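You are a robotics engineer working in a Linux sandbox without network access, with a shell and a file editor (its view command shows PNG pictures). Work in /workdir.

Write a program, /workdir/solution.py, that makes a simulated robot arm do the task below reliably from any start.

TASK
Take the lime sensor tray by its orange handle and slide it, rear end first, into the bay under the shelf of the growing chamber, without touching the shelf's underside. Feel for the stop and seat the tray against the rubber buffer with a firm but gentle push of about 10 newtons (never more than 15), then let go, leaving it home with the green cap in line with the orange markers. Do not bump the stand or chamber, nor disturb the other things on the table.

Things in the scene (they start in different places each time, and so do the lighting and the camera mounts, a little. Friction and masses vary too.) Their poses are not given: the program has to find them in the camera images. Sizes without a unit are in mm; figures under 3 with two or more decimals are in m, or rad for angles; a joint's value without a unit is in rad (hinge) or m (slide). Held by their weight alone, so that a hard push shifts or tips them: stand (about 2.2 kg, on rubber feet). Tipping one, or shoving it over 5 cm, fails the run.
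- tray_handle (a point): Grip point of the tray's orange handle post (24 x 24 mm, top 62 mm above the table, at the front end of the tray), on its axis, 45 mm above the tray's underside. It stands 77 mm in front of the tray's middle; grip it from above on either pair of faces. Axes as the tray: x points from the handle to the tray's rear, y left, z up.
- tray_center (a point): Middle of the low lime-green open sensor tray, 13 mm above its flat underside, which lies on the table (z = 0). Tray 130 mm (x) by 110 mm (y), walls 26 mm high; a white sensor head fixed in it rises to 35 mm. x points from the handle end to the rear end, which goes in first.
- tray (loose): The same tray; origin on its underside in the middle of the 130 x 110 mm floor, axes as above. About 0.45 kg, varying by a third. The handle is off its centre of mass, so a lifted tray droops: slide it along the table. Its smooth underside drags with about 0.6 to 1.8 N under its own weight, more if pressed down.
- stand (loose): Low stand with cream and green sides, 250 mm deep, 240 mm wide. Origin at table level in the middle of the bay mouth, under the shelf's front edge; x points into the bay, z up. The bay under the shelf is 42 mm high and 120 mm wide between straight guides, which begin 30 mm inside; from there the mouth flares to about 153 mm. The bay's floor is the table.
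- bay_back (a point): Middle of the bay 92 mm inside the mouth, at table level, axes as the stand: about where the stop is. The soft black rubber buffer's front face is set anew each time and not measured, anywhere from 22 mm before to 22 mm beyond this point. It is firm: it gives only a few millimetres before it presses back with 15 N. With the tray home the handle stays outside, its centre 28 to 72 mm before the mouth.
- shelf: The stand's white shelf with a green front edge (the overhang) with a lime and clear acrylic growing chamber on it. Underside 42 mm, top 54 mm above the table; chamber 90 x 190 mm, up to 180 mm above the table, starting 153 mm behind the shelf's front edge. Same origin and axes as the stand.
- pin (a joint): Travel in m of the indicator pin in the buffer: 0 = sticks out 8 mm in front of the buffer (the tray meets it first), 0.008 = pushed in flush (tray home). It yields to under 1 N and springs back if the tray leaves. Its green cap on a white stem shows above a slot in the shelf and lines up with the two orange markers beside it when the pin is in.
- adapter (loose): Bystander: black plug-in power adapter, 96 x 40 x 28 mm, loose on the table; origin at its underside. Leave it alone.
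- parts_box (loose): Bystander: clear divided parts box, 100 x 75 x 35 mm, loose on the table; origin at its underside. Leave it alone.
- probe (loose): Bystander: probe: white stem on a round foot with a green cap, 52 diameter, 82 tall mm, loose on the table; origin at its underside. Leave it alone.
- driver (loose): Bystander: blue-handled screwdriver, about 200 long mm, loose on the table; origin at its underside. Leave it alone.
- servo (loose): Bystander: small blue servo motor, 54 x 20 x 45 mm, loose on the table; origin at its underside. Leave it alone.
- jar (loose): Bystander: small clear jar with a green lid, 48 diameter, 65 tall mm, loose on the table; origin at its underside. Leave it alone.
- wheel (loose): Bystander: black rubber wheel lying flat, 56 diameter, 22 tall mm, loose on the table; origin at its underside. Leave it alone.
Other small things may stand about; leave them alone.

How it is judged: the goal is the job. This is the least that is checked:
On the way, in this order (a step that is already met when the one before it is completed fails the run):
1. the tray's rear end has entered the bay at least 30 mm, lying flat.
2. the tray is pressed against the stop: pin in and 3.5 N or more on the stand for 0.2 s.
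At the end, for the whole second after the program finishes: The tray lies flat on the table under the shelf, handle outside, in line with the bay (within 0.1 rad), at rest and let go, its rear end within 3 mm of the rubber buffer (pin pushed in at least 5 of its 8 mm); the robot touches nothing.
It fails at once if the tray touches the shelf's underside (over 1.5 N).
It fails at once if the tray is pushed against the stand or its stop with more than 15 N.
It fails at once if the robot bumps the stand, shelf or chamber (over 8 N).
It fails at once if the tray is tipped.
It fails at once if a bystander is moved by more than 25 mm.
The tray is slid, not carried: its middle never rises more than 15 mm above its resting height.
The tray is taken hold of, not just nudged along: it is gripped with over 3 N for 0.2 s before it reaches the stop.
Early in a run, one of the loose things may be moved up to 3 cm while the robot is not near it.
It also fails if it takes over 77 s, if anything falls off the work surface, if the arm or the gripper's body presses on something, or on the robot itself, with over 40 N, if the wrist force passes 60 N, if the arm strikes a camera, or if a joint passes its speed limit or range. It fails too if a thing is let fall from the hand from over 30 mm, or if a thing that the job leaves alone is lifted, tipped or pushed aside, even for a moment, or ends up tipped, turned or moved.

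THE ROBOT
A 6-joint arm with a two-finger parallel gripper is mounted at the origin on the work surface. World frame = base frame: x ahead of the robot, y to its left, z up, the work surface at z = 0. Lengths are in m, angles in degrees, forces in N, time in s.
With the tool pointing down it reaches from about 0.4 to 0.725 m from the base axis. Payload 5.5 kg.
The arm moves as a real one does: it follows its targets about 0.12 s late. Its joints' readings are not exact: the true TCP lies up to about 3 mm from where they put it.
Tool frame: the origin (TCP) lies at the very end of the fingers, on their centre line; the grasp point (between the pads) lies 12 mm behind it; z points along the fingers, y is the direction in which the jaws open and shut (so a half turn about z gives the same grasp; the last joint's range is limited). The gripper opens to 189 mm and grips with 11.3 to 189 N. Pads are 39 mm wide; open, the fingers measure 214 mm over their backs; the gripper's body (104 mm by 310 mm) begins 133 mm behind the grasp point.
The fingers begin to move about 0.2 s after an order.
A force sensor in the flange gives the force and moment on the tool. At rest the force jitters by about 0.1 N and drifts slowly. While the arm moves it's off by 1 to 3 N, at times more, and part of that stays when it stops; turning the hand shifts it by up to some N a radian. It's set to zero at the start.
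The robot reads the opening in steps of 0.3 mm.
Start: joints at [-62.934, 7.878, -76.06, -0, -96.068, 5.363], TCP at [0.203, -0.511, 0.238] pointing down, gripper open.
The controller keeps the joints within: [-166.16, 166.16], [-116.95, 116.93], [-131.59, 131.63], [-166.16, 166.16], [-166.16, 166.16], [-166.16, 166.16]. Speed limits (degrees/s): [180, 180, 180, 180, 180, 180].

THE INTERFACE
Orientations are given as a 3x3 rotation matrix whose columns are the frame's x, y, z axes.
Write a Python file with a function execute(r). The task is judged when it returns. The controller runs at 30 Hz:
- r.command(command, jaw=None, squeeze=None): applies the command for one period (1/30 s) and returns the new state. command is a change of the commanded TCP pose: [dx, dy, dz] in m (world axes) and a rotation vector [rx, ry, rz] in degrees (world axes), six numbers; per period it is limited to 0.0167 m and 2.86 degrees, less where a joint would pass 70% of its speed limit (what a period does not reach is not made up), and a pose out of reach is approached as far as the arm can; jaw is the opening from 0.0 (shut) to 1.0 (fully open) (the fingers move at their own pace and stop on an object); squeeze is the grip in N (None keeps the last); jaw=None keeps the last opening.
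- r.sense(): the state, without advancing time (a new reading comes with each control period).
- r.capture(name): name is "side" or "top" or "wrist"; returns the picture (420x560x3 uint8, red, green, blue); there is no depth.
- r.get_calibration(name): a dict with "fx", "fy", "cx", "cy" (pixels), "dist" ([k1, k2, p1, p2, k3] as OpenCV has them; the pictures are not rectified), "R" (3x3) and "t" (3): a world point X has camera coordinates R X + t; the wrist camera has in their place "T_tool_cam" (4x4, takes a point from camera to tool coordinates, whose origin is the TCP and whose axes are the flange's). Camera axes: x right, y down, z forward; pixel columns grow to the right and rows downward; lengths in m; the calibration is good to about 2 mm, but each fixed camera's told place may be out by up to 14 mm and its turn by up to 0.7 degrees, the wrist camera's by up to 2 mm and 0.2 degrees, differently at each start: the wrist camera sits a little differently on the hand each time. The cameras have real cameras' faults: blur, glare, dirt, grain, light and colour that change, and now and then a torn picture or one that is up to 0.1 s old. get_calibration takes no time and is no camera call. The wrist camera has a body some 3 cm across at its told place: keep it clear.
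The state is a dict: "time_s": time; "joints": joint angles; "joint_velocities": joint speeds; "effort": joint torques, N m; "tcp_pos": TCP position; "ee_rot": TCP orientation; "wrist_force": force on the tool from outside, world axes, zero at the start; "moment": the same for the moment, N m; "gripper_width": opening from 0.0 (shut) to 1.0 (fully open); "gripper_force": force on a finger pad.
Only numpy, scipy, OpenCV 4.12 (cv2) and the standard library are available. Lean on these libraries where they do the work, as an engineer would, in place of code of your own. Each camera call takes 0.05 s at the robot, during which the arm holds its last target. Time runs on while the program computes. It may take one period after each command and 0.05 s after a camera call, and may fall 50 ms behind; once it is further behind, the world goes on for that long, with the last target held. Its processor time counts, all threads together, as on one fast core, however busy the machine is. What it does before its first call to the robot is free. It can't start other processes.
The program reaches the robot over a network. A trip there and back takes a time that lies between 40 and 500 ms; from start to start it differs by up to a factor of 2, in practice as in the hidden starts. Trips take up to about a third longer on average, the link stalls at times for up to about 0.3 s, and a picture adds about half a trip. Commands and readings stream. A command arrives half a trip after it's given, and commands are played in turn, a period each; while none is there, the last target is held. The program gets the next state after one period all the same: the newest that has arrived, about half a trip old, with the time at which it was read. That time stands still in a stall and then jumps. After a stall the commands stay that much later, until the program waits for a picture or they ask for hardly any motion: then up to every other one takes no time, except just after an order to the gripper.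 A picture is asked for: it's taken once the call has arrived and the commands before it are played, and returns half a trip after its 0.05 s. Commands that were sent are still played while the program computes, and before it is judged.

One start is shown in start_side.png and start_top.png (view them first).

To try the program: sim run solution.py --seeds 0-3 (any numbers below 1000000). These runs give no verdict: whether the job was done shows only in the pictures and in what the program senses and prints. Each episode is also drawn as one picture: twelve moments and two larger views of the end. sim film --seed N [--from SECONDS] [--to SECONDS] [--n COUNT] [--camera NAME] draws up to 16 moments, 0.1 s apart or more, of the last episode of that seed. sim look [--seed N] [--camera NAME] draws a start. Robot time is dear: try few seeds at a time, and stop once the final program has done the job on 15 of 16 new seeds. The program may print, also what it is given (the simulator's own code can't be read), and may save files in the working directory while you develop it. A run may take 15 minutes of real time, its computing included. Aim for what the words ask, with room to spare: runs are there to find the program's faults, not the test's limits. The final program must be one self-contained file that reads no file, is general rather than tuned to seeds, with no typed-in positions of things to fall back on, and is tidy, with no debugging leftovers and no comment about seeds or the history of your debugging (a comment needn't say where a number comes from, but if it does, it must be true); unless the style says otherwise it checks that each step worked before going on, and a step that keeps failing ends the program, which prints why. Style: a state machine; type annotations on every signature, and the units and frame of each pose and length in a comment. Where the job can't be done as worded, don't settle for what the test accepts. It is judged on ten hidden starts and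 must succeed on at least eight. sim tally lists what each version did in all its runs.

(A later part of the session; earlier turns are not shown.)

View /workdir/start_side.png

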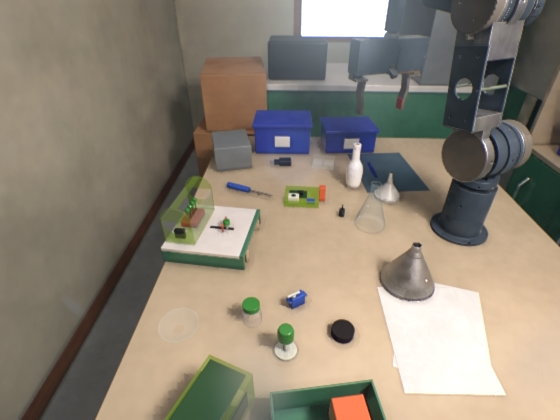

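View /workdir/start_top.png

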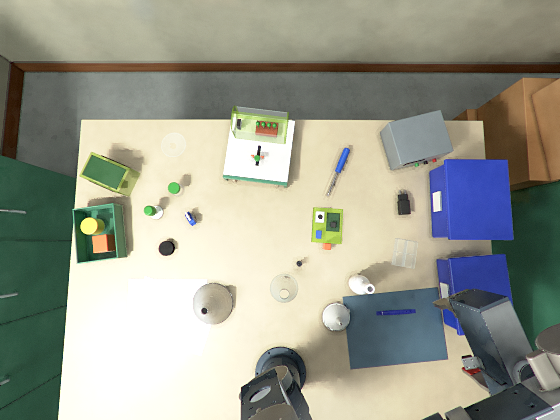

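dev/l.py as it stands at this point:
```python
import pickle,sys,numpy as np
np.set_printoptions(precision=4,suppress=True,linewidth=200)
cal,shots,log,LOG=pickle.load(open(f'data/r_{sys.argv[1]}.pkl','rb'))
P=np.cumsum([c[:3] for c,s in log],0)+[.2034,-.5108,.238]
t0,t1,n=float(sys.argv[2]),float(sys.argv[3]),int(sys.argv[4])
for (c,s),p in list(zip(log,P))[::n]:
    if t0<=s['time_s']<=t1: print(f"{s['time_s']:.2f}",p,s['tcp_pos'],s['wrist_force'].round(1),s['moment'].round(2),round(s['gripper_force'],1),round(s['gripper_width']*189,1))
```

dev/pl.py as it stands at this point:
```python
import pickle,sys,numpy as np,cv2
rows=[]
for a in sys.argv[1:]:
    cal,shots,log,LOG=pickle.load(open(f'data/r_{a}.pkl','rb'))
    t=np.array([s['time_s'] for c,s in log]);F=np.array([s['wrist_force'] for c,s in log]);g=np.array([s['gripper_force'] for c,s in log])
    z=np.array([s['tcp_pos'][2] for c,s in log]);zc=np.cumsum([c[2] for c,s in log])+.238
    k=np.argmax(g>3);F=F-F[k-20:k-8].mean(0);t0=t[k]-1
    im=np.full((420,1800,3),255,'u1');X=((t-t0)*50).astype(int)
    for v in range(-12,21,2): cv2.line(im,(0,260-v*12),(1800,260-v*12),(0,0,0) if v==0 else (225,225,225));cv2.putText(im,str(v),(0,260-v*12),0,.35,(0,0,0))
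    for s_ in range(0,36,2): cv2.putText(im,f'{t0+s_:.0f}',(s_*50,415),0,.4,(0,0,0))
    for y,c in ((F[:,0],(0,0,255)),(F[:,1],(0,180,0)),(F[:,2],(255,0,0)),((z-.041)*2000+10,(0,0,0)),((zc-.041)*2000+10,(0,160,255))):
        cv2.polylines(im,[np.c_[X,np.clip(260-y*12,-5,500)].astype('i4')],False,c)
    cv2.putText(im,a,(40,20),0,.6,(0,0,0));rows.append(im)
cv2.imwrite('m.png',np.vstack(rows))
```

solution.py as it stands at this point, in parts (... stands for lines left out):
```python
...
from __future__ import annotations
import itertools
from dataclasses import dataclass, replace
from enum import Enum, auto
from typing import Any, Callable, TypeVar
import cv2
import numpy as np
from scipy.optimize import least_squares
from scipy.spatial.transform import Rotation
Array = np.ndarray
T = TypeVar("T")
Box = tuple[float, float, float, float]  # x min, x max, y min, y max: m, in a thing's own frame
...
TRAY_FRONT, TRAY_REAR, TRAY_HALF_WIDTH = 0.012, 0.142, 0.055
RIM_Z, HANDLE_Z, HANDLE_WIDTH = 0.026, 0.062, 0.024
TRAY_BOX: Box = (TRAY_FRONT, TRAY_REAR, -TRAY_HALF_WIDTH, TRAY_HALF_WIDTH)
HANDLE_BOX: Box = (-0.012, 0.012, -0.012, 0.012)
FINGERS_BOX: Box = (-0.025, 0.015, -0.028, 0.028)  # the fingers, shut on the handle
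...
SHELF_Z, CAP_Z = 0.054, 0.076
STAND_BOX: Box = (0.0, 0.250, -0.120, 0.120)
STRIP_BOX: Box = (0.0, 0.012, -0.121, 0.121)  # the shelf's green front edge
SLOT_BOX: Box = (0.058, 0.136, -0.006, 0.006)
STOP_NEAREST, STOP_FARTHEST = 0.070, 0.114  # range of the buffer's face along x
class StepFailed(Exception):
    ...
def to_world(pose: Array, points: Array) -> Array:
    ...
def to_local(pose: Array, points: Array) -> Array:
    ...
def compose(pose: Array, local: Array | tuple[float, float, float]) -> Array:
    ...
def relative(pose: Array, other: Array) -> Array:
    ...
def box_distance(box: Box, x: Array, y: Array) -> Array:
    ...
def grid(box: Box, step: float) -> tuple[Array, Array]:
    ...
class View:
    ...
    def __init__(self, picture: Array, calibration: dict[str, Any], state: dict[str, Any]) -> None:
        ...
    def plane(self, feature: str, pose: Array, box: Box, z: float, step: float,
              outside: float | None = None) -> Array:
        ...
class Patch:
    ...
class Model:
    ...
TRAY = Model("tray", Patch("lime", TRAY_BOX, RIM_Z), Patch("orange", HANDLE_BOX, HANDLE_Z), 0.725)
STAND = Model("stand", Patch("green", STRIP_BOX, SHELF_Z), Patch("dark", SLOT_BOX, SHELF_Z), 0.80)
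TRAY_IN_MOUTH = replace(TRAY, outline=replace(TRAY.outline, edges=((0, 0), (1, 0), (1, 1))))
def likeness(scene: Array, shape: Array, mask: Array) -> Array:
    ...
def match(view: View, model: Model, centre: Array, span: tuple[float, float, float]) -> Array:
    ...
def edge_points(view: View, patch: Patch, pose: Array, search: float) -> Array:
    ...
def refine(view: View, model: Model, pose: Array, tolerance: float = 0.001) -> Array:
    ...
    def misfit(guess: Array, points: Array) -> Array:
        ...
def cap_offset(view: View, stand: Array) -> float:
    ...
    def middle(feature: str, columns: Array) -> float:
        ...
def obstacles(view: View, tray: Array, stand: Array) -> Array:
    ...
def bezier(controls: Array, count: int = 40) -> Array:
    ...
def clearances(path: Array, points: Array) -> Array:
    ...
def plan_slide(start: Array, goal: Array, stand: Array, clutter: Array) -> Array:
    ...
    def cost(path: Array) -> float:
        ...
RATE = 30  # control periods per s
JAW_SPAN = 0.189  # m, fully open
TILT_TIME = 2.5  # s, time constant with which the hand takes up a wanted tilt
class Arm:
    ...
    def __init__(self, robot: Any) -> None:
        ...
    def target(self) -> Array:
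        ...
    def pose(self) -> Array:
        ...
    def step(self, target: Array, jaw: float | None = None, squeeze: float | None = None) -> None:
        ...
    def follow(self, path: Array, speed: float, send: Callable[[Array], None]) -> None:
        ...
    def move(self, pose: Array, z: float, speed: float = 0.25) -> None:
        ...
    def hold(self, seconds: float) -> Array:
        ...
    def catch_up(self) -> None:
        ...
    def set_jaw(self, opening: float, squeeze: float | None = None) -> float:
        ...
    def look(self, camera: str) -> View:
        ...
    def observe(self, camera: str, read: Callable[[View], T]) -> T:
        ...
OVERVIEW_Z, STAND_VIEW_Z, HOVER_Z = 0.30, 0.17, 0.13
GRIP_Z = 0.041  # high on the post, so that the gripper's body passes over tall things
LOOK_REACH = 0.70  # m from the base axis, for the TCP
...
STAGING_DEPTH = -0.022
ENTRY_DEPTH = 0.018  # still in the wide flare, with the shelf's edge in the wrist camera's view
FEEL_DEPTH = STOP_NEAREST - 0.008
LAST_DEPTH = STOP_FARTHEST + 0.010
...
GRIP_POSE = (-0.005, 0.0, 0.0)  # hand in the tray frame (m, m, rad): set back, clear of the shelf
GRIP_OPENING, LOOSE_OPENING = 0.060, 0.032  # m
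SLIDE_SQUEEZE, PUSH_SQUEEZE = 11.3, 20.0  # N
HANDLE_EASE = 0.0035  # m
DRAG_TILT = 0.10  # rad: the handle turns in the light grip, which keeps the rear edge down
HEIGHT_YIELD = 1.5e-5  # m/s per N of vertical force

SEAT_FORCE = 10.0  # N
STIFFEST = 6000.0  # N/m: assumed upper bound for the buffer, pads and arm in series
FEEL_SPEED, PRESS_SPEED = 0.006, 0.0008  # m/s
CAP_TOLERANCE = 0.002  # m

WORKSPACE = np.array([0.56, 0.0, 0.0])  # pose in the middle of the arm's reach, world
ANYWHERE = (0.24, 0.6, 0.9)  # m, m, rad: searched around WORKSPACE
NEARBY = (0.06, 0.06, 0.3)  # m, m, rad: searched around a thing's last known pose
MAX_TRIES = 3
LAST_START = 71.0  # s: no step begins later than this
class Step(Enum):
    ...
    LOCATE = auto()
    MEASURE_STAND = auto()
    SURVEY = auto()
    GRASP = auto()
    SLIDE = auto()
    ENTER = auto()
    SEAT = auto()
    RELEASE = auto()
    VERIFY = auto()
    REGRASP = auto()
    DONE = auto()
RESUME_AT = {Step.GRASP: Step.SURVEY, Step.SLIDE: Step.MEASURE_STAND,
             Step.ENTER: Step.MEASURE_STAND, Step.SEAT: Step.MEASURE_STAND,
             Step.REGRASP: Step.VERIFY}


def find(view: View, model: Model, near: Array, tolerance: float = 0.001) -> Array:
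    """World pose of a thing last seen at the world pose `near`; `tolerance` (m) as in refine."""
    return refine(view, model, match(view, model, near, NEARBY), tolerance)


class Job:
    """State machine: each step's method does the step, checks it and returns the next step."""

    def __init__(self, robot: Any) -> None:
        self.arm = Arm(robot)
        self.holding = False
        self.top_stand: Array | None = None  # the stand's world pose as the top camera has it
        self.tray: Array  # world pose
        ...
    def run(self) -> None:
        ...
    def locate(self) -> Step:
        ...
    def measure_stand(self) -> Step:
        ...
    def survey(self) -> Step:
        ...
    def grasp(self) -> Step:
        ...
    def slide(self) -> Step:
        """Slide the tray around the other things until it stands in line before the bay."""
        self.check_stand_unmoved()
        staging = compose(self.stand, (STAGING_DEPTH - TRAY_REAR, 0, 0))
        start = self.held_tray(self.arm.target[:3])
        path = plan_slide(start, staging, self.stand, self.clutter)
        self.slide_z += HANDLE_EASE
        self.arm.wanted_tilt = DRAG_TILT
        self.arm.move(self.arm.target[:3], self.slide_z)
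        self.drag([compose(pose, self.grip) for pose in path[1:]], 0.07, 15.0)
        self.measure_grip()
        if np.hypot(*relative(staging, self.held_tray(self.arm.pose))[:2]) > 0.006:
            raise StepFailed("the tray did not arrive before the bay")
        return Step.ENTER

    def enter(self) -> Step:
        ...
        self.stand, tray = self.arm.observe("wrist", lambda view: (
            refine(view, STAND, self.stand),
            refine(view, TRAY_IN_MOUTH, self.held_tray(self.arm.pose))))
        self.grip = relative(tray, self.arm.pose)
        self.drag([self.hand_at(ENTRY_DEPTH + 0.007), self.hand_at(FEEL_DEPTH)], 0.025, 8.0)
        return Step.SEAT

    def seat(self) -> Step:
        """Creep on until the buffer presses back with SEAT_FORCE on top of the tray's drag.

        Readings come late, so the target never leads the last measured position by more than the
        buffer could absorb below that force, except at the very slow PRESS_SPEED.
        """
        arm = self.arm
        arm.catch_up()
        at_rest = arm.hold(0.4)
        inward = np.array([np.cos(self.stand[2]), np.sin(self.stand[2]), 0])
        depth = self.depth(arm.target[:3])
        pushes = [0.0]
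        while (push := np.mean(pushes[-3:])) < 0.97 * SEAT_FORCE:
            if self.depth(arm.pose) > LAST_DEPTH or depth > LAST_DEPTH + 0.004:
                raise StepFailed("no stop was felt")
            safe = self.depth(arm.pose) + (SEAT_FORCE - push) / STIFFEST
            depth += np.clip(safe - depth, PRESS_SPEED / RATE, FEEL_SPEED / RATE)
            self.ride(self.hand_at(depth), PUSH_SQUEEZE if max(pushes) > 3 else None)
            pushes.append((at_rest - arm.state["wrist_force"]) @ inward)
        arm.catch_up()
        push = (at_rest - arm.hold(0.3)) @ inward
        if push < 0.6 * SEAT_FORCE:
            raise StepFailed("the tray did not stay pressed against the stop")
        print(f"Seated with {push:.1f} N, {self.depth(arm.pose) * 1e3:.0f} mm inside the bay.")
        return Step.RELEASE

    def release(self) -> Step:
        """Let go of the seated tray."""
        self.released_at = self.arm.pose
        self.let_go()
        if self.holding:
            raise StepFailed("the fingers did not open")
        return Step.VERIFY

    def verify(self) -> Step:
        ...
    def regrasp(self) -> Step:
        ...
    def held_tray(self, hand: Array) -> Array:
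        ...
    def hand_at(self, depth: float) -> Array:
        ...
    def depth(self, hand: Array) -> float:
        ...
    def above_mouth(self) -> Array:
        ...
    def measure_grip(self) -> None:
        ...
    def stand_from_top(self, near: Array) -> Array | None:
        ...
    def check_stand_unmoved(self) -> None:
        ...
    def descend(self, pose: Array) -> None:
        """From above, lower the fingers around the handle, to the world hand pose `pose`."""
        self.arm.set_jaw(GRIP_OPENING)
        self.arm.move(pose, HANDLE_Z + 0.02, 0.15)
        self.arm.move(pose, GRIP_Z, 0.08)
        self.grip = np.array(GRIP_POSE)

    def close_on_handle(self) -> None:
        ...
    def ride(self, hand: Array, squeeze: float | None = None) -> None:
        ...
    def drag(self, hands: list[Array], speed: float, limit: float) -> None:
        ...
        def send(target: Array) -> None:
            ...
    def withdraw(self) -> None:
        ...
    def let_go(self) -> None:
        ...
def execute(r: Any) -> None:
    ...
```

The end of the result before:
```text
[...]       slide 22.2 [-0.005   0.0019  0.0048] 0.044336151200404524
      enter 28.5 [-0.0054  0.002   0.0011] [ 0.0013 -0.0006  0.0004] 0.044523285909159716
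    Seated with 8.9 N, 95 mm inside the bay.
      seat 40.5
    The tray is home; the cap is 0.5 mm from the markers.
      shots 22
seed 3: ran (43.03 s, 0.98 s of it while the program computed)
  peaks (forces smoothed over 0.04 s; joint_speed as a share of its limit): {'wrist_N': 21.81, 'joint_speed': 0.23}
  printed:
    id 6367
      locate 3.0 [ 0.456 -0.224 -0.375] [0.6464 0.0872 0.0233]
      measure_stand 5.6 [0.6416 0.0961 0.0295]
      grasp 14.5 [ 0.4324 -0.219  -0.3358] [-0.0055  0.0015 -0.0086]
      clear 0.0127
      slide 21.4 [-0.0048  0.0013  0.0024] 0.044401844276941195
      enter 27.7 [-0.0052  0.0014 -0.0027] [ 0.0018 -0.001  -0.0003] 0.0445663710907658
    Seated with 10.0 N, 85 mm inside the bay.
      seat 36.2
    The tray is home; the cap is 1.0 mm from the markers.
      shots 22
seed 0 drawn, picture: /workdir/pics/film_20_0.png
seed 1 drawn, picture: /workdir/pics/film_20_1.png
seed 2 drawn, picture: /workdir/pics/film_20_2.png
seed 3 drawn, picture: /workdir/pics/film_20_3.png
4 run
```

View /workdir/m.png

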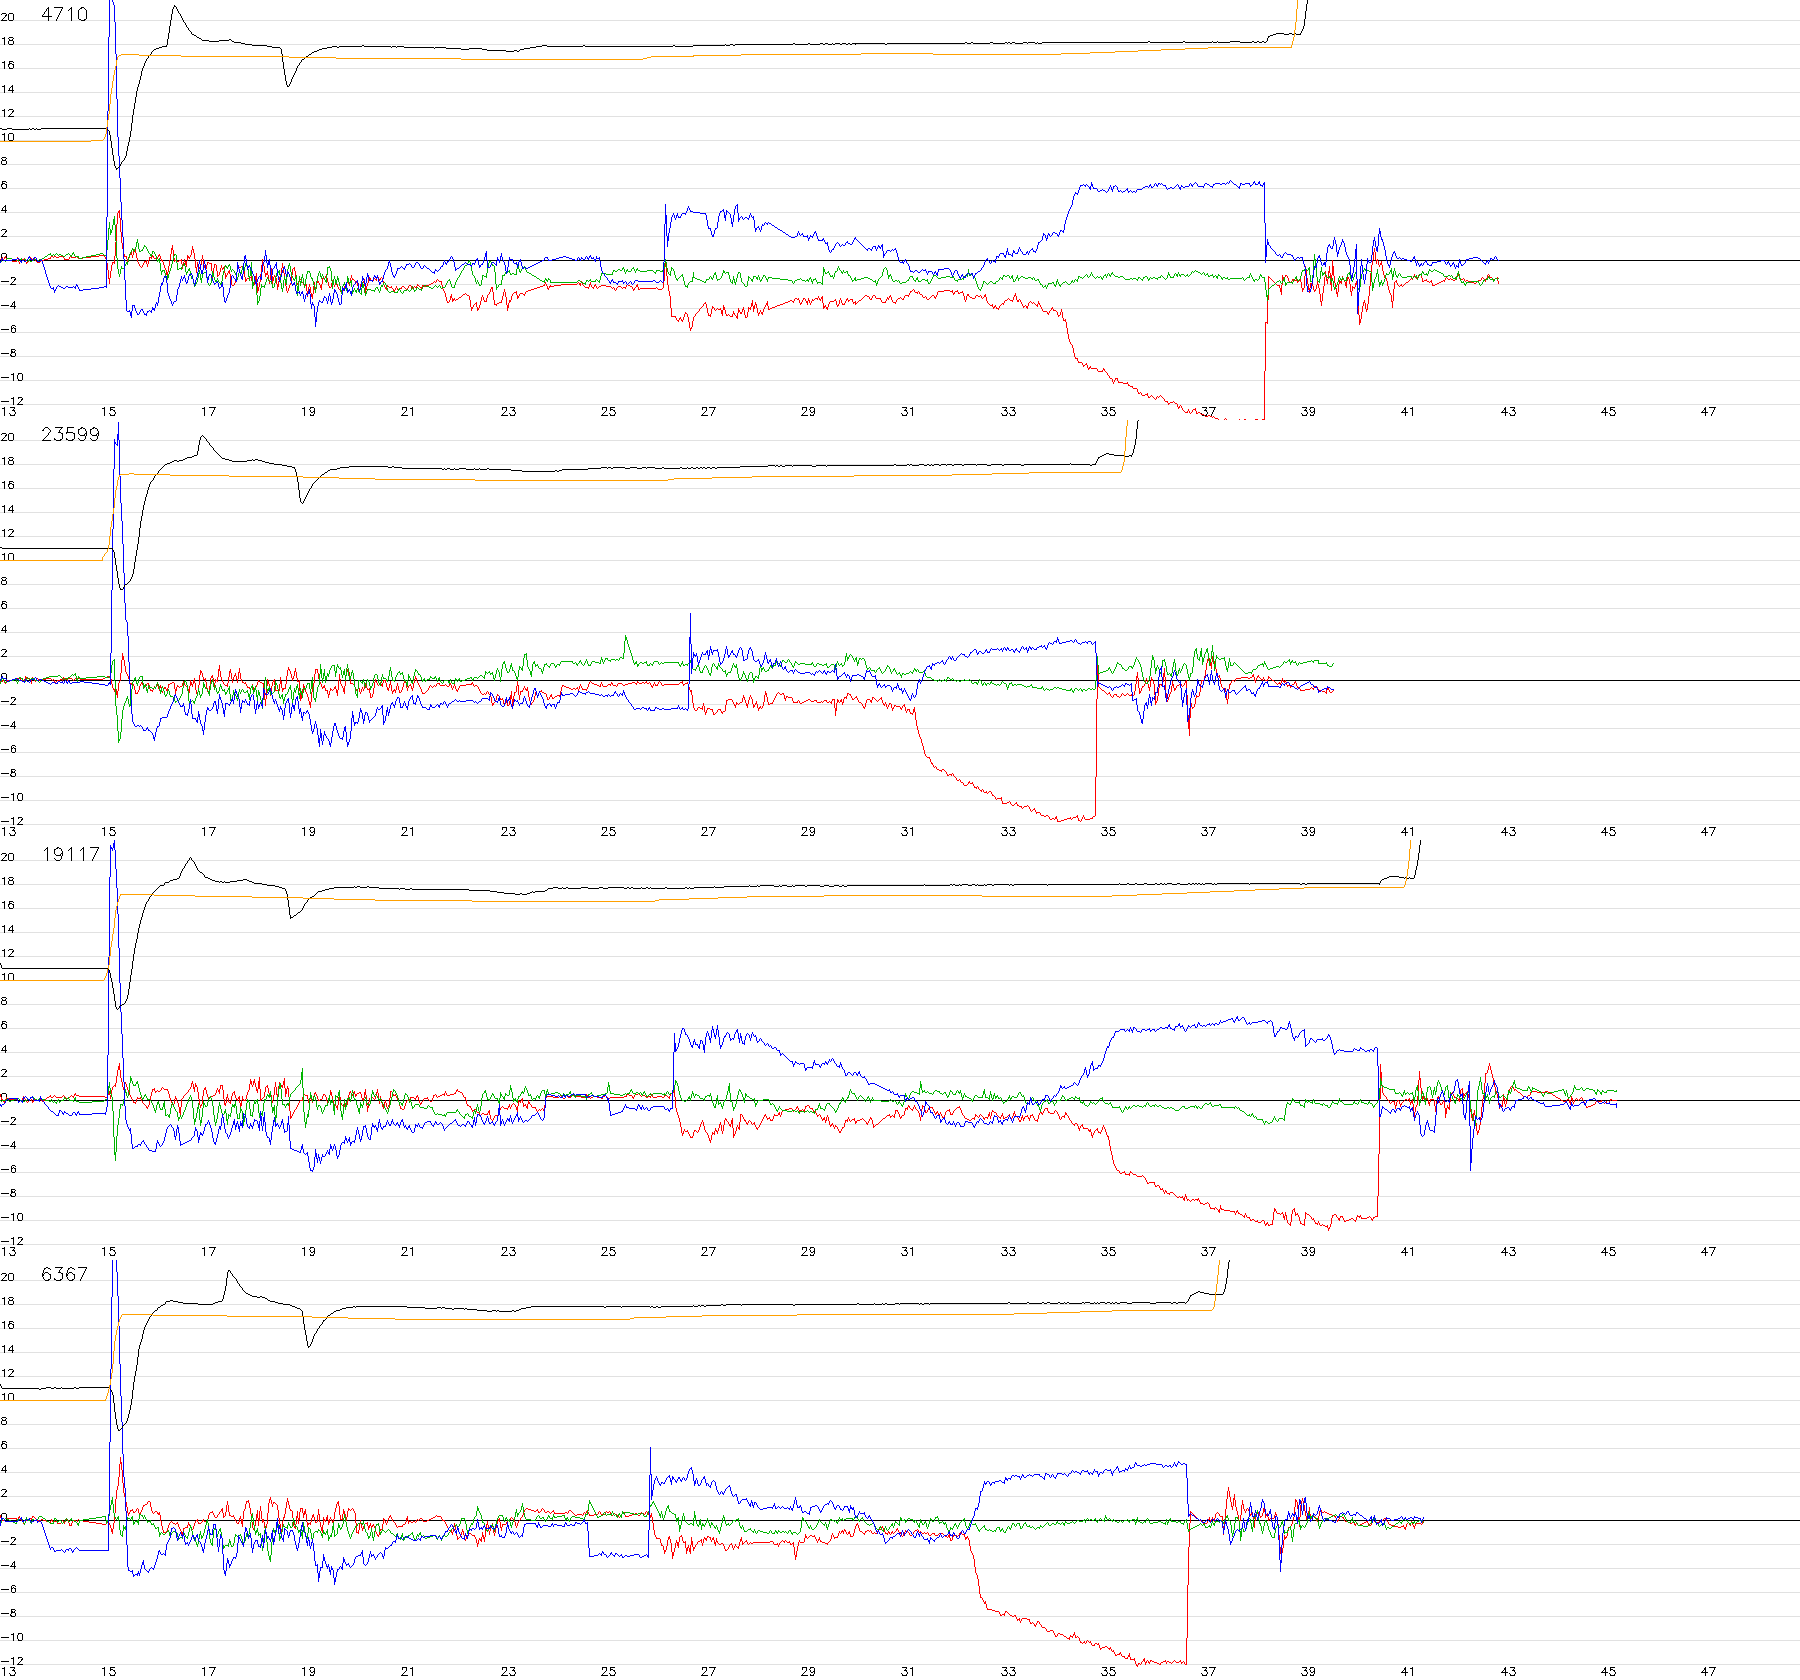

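```bash
cd /workdir; python3 dev/l.py 19117 34 41 4; cat > dev/e.py <<'E'
import pickle,sys,numpy as np,cv2
sys.path.insert(0,'.');from solution import *
np.set_printoptions(precision=2,suppress=True,linewidth=200)
for a in sys.argv[1:]:
    cal,shots,log,LOG=pickle.load(open(f'data/r_{a}.pkl','rb'))
    st=LOG['plan'][1];n,im,s=shots[-1];v=View(im,cal['wrist'],s);e=find(v,STAND,st)
    t=[x['time_s'] for c,x in log]
    print(a,'stand shift mm,mrad',relative(st,e)*1e3,'cap',round(cap_offset(v,e)*1e3,2))
E
python3 dev/e.py 4710 23599 19117 6367 38119 17060 27499 12268; python3 dev/l.py 19117 14.7 16 1
```

```text
34.01 [0.6117 0.1878 0.0445] [0.6104 0.1875 0.045 ] [-1.7  1.2  0.4] [-0.08  0.04 -0.01] 11.3 23.9
34.13 [0.6125 0.1879 0.0445] [0.6111 0.1876 0.045 ] [-1.6  1.2  0.7] [-0.1   0.09 -0.01] 11.3 23.9
34.27 [0.6132 0.188  0.0445] [0.6118 0.1877 0.045 ] [-1.4  1.2  0.7] [-0.09  0.13 -0.02] 11.3 23.9
34.41 [0.614  0.1881 0.0445] [0.6126 0.1878 0.045 ] [-2.   1.9  1.3] [-0.12  0.17 -0.  ] 11.3 23.9
34.47 [0.6145 0.1882 0.0445] [0.6129 0.1878 0.045 ] [-1.6  1.5  1.3] [-0.12  0.18  0.01] 11.3 23.9
34.67 [0.6149 0.1882 0.0445] [0.6139 0.188  0.045 ] [-2.5  1.8  1.7] [-0.14  0.24 -0.02] 11.3 23.9
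34.81 [0.6157 0.1883 0.0445] [0.6147 0.1881 0.045 ] [-2.6  1.2  2.4] [-0.14  0.27 -0.01] 11.3 23.9
34.94 [0.6165 0.1884 0.0445] [0.6154 0.1882 0.045 ] [-3.1  1.2  2.6] [-0.15  0.33 -0.02] 11.3 23.9
35.07 [0.6173 0.1885 0.0445] [0.6161 0.1883 0.045 ] [-3.1  1.2  3. ] [-0.17  0.35 -0.03] 11.3 23.9
35.21 [0.6181 0.1886 0.0445] [0.6169 0.1884 0.045 ] [-3.1  1.7  3.5] [-0.18  0.39 -0.02] 11.3 23.9
35.33 [0.6188 0.1887 0.0445] [0.6175 0.1884 0.045 ] [-3.6  1.2  4.8] [-0.27  0.84  0.01] 11.3 23.9
35.48 [0.6189 0.1887 0.0445] [0.618  0.1885 0.045 ] [-6.2  0.9  6.1] [-0.27  1.36  0.02] 20.0 23.9
35.61 [0.619  0.1887 0.0445] [0.6182 0.1885 0.045 ] [-6.6  0.5  6.3] [-0.27  1.55  0.02] 20.0 23.9
35.74 [0.6191 0.1887 0.0445] [0.6183 0.1885 0.045 ] [-6.8  1.   6.1] [-0.3   1.61  0.02] 20.0 23.9
35.88 [0.6192 0.1888 0.0445] [0.6183 0.1885 0.045 ] [-6.8  1.   6.3] [-0.28  1.67  0.02] 20.0 23.9
36.01 [0.6193 0.1888 0.0446] [0.6184 0.1885 0.045 ] [-6.8  0.9  6.2] [-0.29  1.71  0.02] 20.0 23.9
36.14 [0.6194 0.1888 0.0446] [0.6184 0.1885 0.045 ] [-7.4  1.   6.3] [-0.29  1.77  0.02] 20.0 23.9
36.27 [0.6196 0.1888 0.0446] [0.6185 0.1885 0.045 ] [-7.8  1.1  6. ] [-0.3   1.84  0.02] 20.0 23.9
36.41 [0.6197 0.1888 0.0446] [0.6186 0.1885 0.045 ] [-8.   0.9  6.3] [-0.29  1.87  0.01] 20.0 23.9
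36.54 [0.6198 0.1888 0.0446] [0.6186 0.1886 0.045 ] [-8.4  0.8  6.7] [-0.31  1.94  0.01] 20.0 23.9
36.67 [0.6199 0.1888 0.0446] [0.6187 0.1885 0.045 ] [-8.5  0.6  6.5] [-0.29  2.02  0.02] 20.0 23.9
36.81 [0.62   0.1889 0.0446] [0.6187 0.1885 0.045 ] [-8.6  1.   6.6] [-0.28  2.07  0.02] 20.0 23.9
36.93 [0.6201 0.1889 0.0446] [0.6188 0.1885 0.045 ] [-8.8  0.9  6.5] [-0.29  2.12  0.  ] 20.0 23.9
37.07 [0.6202 0.1889 0.0446] [0.6189 0.1886 0.045 ] [-8.9  1.1  6.4] [-0.3   2.17  0.01] 20.0 23.9
37.20 [0.6203 0.1889 0.0447] [0.6189 0.1886 0.045 ] [-9.2  0.9  6.5] [-0.29  2.23  0.02] 20.0 23.9
37.34 [0.6204 0.1889 0.0447] [0.619  0.1886 0.045 ] [-9.2  1.2  6.7] [-0.29  2.3   0.02] 20.0 23.9
37.48 [0.6205 0.1889 0.0447] [0.619  0.1886 0.045 ] [-9.5  1.   6.7] [-0.3   2.37  0.03] 20.0 23.9
37.59 [0.6206 0.1889 0.0447] [0.6191 0.1886 0.045 ] [-9.7  0.9  6.9] [-0.29  2.41  0.02] 20.0 23.9
37.59 [0.6207 0.1889 0.0447] [0.6191 0.1886 0.045 ] [-9.7  0.9  6.9] [-0.29  2.41  0.02] 20.0 23.9
37.88 [0.6208 0.189  0.0447] [0.6192 0.1886 0.045 ] [-10.1   1.    7.1] [-0.3   2.49  0.02] 20.0 23.9
38.01 [0.6209 0.189  0.0447] [0.6192 0.1886 0.045 ] [-10.2   0.6   7.3] [-0.41  2.52  0.02] 20.0 23.9
38.14 [0.621  0.189  0.0447] [0.6193 0.1886 0.045 ] [-10.3   0.3   6.8] [-0.46  2.58  0.01] 20.0 23.9
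38.27 [0.6211 0.189  0.0448] [0.6194 0.1886 0.045 ] [-10.7   0.1   6.8] [-0.5   2.63 -0.01] 20.0 23.9
38.40 [0.6212 0.189  0.0448] [0.6194 0.1887 0.045 ] [-10.6  -0.1   7. ] [-0.56  2.68 -0.01] 20.0 23.9
38.53 [0.6214 0.189  0.0448] [0.6195 0.1887 0.045 ] [-11.   -0.4   6.9] [-0.62  2.73 -0.03] 20.0 23.9
38.67 [0.6215 0.189  0.0448] [0.6196 0.1887 0.045 ] [-9.7 -0.1  5.7] [-0.56  2.27 -0.02] 20.0 23.9
38.81 [0.6216 0.1891 0.0448] [0.6198 0.1888 0.045 ] [-9.9 -0.   6.3] [-0.67  2.52 -0.05] 20.0 23.9
38.94 [0.6217 0.1891 0.0448] [0.6199 0.1887 0.045 ] [-10.9   1.1   6.9] [-0.28  2.77  0.02] 20.0 23.9
39.08 [0.6218 0.1891 0.0448] [0.6201 0.1887 0.045 ] [-10.2   1.3   5.7] [-0.26  2.41  0.04] 20.0 23.9
39.21 [0.6219 0.1891 0.0448] [0.6203 0.1887 0.045 ] [-10.9   1.1   6.1] [-0.35  2.6   0.02] 20.0 23.9
39.34 [0.622  0.1891 0.0448] [0.6204 0.1888 0.045 ] [-10.2   1.4   5.2] [-0.18  2.42  0.02] 20.0 23.9
39.47 [0.6221 0.1891 0.0448] [0.6204 0.1888 0.045 ] [-10.9   1.2   5.1] [-0.19  2.56 -0.01] 20.0 23.9
39.61 [0.6222 0.1891 0.0449] [0.6204 0.1888 0.045 ] [-11.    1.1   5.5] [-0.23  2.64  0.01] 20.0 23.9
39.73 [0.6223 0.1891 0.0449] [0.6204 0.1887 0.045 ] [-11.4   0.9   5.8] [-0.24  2.7   0.03] 20.0 23.9
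39.87 [0.6223 0.1891 0.0449] [0.6206 0.1888 0.045 ] [-10.1   1.2   4.3] [-0.22  2.29  0.03] 20.0 23.9
40.01 [0.6223 0.1891 0.0449] [0.6207 0.1888 0.045 ] [-10.3   1.3   4.5] [-0.23  2.35  0.04] 20.0 23.9
40.27 [0.6223 0.1891 0.0449] [0.6207 0.1888 0.045 ] [-10.7   1.2   4.6] [-0.24  2.36  0.03] 20.0 23.9
40.38 [0.6223 0.1891 0.0449] [0.6207 0.1888 0.045 ] [-10.4   1.3   4.6] [-0.23  2.37  0.03] 20.0 23.9
40.54 [0.6223 0.1891 0.0449] [0.6207 0.1888 0.045 ] [-10.3   1.4   4.4] [-0.24  2.37  0.03] 20.0 23.9
40.67 [0.6223 0.1891 0.0449] [0.6207 0.1888 0.045 ] [-10.2   1.1   4.8] [-0.22  2.35  0.03] 20.0 23.9
40.80 [0.6223 0.1891 0.0449] [0.621  0.1888 0.0452] [ 0.1  2.6 -0.2] [ 0.05 -0.44 -0.  ] 0.0 34.0
4710 stand shift mm,mrad [-0.03 -0.07  1.05] cap 0.05
23599 stand shift mm,mrad [-0.39  0.27  1.64] cap -0.93
19117 stand shift mm,mrad [ 1.44  0.04 -1.19] cap 0.51
6367 stand shift mm,mrad [-0.13 -0.11 -0.13] cap 0.98
38119 stand shift mm,mrad [-0.23 -0.2   0.11] cap -0.14
17060 stand shift mm,mrad [ 0.3   0.02 -0.15] cap 0.49
27499 stand shift mm,mrad [ 0.27 -0.02 -1.69] cap 1.32
12268 stand shift mm,mrad [-0.32  0.17 -0.61] cap 0.41
14.72 [ 0.4744 -0.2129  0.041 ] [ 0.4744 -0.2132  0.0415] [-0.2  1.3 -0.6] [-0.13  0.04 -0.06] 11.2 24.1
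14.76 [ 0.4744 -0.2129  0.041 ] [ 0.4744 -0.2131  0.0415] [-0.2  1.3 -0.9] [-0.13  0.03 -0.05] 11.2 24.1
15.23 [ 0.4744 -0.2129  0.041 ] [ 0.4744 -0.2131  0.0415] [-0.3  1.4 -0.8] [-0.15  0.03 -0.04] 11.2 24.1
15.28 [ 0.4744 -0.2129  0.0411] [ 0.4744 -0.2132  0.0415] [-0.3  1.5 -0.9] [-0.14  0.05 -0.04] 11.2 24.1
15.31 [ 0.4744 -0.2129  0.0413] [ 0.4744 -0.2132  0.0415] [-0.3  1.7 -0. ] [-0.12  0.03 -0.05] 11.2 24.1
15.34 [ 0.4744 -0.2129  0.0417] [ 0.4744 -0.2132  0.0414] [ 0.1  2.9 16.3] [ 0.27 -0.11  0.04] 11.3 24.1
15.38 [ 0.4744 -0.2129  0.0422] [ 0.4744 -0.2131  0.0412] [-0.4  2.1 21.6] [-0.04 -0.1   0.17] 11.3 24.1
15.41 [ 0.4744 -0.2129  0.0428] [ 0.4742 -0.2129  0.0408] [ 0.5  1.6 21.2] [-0.06 -0.21  0.12] 11.3 24.1
15.44 [ 0.4744 -0.2129  0.0433] [ 0.4741 -0.2128  0.0403] [ 0.6 -2.6 22.1] [-1.4  -0.28 -0.01] 11.3 23.9
15.47 [ 0.4744 -0.2129  0.0438] [ 0.4739 -0.2126  0.04  ] [ 0.6 -3.5 20.4] [-1.65 -0.46 -0.08] 11.3 23.9
15.51 [ 0.4744 -0.2129  0.0442] [ 0.4736 -0.2123  0.0398] [ 1.8 -0.8 17.2] [-1.18 -1.   -0.13] 11.3 23.9
15.54 [ 0.4744 -0.2129  0.0444] [ 0.4734 -0.212   0.0399] [ 2.5  0.3 11.7] [-0.71 -0.96 -0.06] 11.3 23.9
15.57 [ 0.4744 -0.2129  0.0445] [ 0.473  -0.2117  0.0399] [1.4 1.1 8.7] [-0.59 -0.67 -0.05] 11.3 23.9
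15.61 [ 0.4744 -0.2129  0.0446] [ 0.4726 -0.2113  0.04  ] [0.8 1.  4.9] [-0.6  -0.45 -0.04] 11.3 24.1
15.63 [ 0.4744 -0.2129  0.0446] [ 0.4722 -0.211   0.04  ] [0.3 1.3 2.8] [-0.58 -0.39 -0.05] 11.3 24.1
15.68 [ 0.4744 -0.2129  0.0446] [ 0.4718 -0.2107  0.0401] [ 0.9  2.3 -1.1] [-0.44 -0.41 -0.01] 11.3 24.1
15.70 [ 0.4744 -0.2129  0.0446] [ 0.4716 -0.2108  0.0402] [ 0.4  1.8 -1.8] [-0.25 -0.38  0.02] 11.3 23.9
15.74 [ 0.4744 -0.2129  0.0446] [ 0.4716 -0.2109  0.0407] [-0.   2.3 -2.1] [-0.07 -0.27  0.08] 11.3 23.9
15.77 [ 0.4744 -0.2129  0.0446] [ 0.4716 -0.2111  0.0411] [-0.2  3.5 -2. ] [ 0.04 -0.12  0.09] 11.3 23.9
15.81 [ 0.4743 -0.2128  0.0446] [ 0.4718 -0.2113  0.0416] [-0.5  3.  -3.7] [-0.    0.06  0.05] 11.3 23.9
15.83 [ 0.4743 -0.2127  0.0446] [ 0.472  -0.2115  0.0419] [-0.7  2.7 -3.7] [-0.08  0.14  0.02] 11.3 23.9
15.88 [ 0.4743 -0.2126  0.0446] [ 0.4723 -0.2117  0.0424] [-0.9  2.7 -3.5] [-0.07  0.17  0.02] 11.3 23.9
15.91 [ 0.4743 -0.2125  0.0446] [ 0.4726 -0.2119  0.0428] [-0.4  3.1 -3.5] [-0.07  0.15  0.04] 11.3 23.9
15.93 [ 0.4743 -0.2123  0.0446] [ 0.4728 -0.212   0.043 ] [-0.4  2.7 -3.4] [-0.05  0.14  0.  ] 11.3 23.9
15.97 [ 0.4742 -0.2121  0.0446] [ 0.4731 -0.2121  0.0434] [-0.3  2.1 -3.5] [-0.07  0.14 -0.  ] 11.3 23.9
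```

```bash
cd /workdir; python3 - <<'E'
s=open('solution.py').read()
def rep(a,b):
    global s
    assert s.count(a)==1,a
    s=s.replace(a,b)
rep('''        self.arm.wanted_tilt = DRAG_TILT
        self.arm.move(self.arm.target[:3], self.slide_z)
''','''        self.arm.move(self.arm.target[:3], self.slide_z)
        self.arm.wanted_tilt = DRAG_TILT
''')
rep('''        self.arm.move(pose, GRIP_Z, 0.08)
''','''        self.arm.move(pose, GRIP_Z - 0.005, 0.08)
        self.arm.move(pose, GRIP_Z, 0.02)  # end going up, so the joints reverse before the grip
        self.arm.hold(0.3)
''')
a=s.index("    def seat(");b=s.index("    def release(")
s=s[:a]+'''    def seat(self) -> Step:
        """Creep on until the buffer presses back with SEAT_FORCE on top of the tray's drag.

        Readings come late, so the target never leads the last measured position by more than the
        buffer could absorb below that force, except at the very slow PRESS_SPEED. The push ends
        early if the stand gives way.
        """
        arm = self.arm
        arm.catch_up()
        at_rest = arm.hold(0.4)
        inward = np.array([np.cos(self.stand[2]), np.sin(self.stand[2]), 0])
        target = self.depth(arm.target[:3])
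        depths, pushes = [self.depth(arm.pose)], [0.0]  # m, stand frame; N, smoothed
        while pushes[-1] < 0.97 * SEAT_FORCE and not giving_way(depths, pushes):
            if depths[-1] > LAST_DEPTH or target > LAST_DEPTH + 0.004:
                raise StepFailed("no stop was felt")
            safe = depths[-1] + (SEAT_FORCE - pushes[-1]) / STIFFEST
            target += np.clip(safe - target, PRESS_SPEED / RATE, FEEL_SPEED / RATE)
            self.ride(self.hand_at(target), PUSH_SQUEEZE if max(pushes) > 3 else None)
            depths.append(self.depth(arm.pose))
            pushes.append((pushes[-1] + (at_rest - arm.state["wrist_force"]) @ inward) / 2)
        arm.catch_up()
        push = (at_rest - arm.hold(0.3)) @ inward
        if push < LEAST_SEAT_FORCE:
            raise StepFailed("the tray did not stay pressed against the stop")
        print(f"Seated with {push:.1f} N, {self.depth(arm.pose) * 1e3:.0f} mm inside the bay.")
        return Step.RELEASE

'''+s[b:]
rep("SEAT_FORCE = 10.0  # N\n","SEAT_FORCE, LEAST_SEAT_FORCE = 10.0, 5.0  # N\n")
rep('''class Job:
''','''def giving_way(depths: list[float], pushes: list[float]) -> bool:
    """Whether a firm push (N) has stopped growing with the tray's depth (m): the stand slips."""
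    earlier = np.flatnonzero(np.array(depths) < depths[-1] - 0.0006)
    return earlier.size > 0 and LEAST_SEAT_FORCE + 1 < pushes[-1] < pushes[earlier[-1]] + 0.5


class Job:
''')
open('solution.py','w').write(s)
E
cat solution.py dev/z_wrap.py > dev/try.py; sim run dev/try.py --seeds 2 | tee o.txt
# fault injection: first verification claims a 4 mm shortfall; first ENTER fails after reaching the bay
cat solution.py dev/z_wrap.py - > dev/try2.py <<'E'
_c=cap_offset;_n=[0]
def cap_offset(v,s):
    _n[0]+=1;return _c(v,s)+(0.003 if _n[0]==1 else 0)
_r=Job.release
def release(self):
    if _n[0]==0: self.drag([compose(self.arm.target[:3],(-0.009,0,0))],.01,np.inf);self.arm.hold(.7)
    return _r(self)
Job.release=release
E
cat solution.py dev/z_wrap.py - > dev/try3.py <<'E'
_e=Job.enter;_n=[0]
def enter(self):
    o=_e(self);_n[0]+=1
    if _n[0]==1: raise StepFailed('injected')
    return o
Job.enter=enter
E
sim run dev/try2.py --seeds 4 | tee -a o.txt; sim run dev/try3.py --seeds 5 | tee -a o.txt
python3 dev/pl.py $(awk '$1=="id"{print $2}' o.txt); python3 dev/e.py $(awk '$1=="id"{print $2}' o.txt)
```

View /workdir/m.png

```text
seed 2: ran (45.64 s, 0.8 s of it while the program computed)
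  peaks (forces smoothed over 0.04 s; joint_speed as a share of its limit): {'wrist_N': 10.47, 'joint_speed': 0.25}
  printed:
    id 19117
      locate 3.0 [ 0.496 -0.208 -0.   ] [0.6886 0.1977 0.1308]
      measure_stand 6.0 [0.6711 0.1939 0.1252]
      grasp 15.8 [ 0.48   -0.2151  0.0302] [-0.0056  0.0021 -0.0133]
      clear 0.0176
      slide 23.1 [-0.0054  0.002   0.0045] 0.044403728564216066
      enter 29.4 [-0.0058  0.002   0.0009] [ 0.0012 -0.0007  0.0013] 0.04469453539038466
    Seated with 7.0 N, 95 mm inside the bay.
      seat 39.0
    The tray is home; the cap is 0.7 mm from the markers.
      shots 22
seed 2 drawn, picture: /workdir/pics/film_21_2.png
1 run
seed 4: ran (68.09 s, 1.23 s of it while the program computed)
  peaks (forces smoothed over 0.04 s; joint_speed as a share of its limit): {'wrist_N': 13.71, 'joint_speed': 0.29}
  printed:
    id 5515
      locate 3.0 [ 0.484 -0.216 -0.375] [ 0.686   0.1253 -0.1756]
      measure_stand 5.9 [ 0.6935  0.1262 -0.1693]
      grasp 15.9 [ 0.4849 -0.212  -0.3199] [-0.0058  0.0016 -0.0082]
      clear 0.0274
      slide 23.1 [-0.0055  0.0014  0.0002] 0.04444943793621576
      enter 29.2 [-0.0055  0.0016 -0.0043] [ 0.0011 -0.0005  0.0016] 0.044618280757992505
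    Seated with 8.8 N, 94 mm inside the bay.
      seat 39.5
    The cap is 8.1 mm short of the markers.
    Seated with 10.2 N, 82 mm inside the bay.
      seat 63.3
    The tray is home; the cap is 0.5 mm from the markers.
      shots 29
seed 4 drawn, picture: /workdir/pics/film_22_4.png
1 run
seed 5: ran (74.64 s, 1.3 s of it while the program computed)
  peaks (forces smoothed over 0.04 s; joint_speed as a share of its limit): {'wrist_N': 11.47, 'joint_speed': 0.36}
  printed:
    id 3055
      locate 3.0 [ 0.452 -0.212 -0.45 ] [ 0.6863  0.1563 -0.093 ]
      measure_stand 6.0 [ 0.6864  0.1584 -0.0926]
      grasp 16.2 [ 0.472  -0.2336 -0.4509] [-0.0056  0.0023 -0.0097]
      clear 0.0122
      slide 24.0 [-0.0053  0.0022  0.0026] 0.044504068557481846
      enter 30.1 [-0.0056  0.0023  0.0011] [ 0.001  -0.0011  0.001 ] 0.04466134210472333
    ENTER failed: injected.
      measure_stand 37.9 [ 0.6862  0.1583 -0.0892]
      grasp 47.0 [ 0.5244  0.169  -0.0807] [-0.0053  0.0024 -0.0111]
      clear 0.0774
      slide 50.4 [-0.005   0.0023  0.0005] 0.04458408687460582
      enter 56.7 [-0.0051  0.0022  0.0035] [ 0.0013 -0.001  -0.0034] 0.04479913534682369
    Seated with 9.1 N, 108 mm inside the bay.
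      seat 68.2
    The tray is home; the cap is 1.0 mm from the markers.
      shots 41
seed 5 drawn, picture: /workdir/pics/film_23_5.png
1 run
19117 stand shift mm,mrad [ 0.47 -0.   -1.13] cap 0.71
5515 stand shift mm,mrad [ 0.45 -0.13 -1.96] cap -0.55
3055 stand shift mm,mrad [ 0.77 -0.07 -2.75] cap 0.97
```

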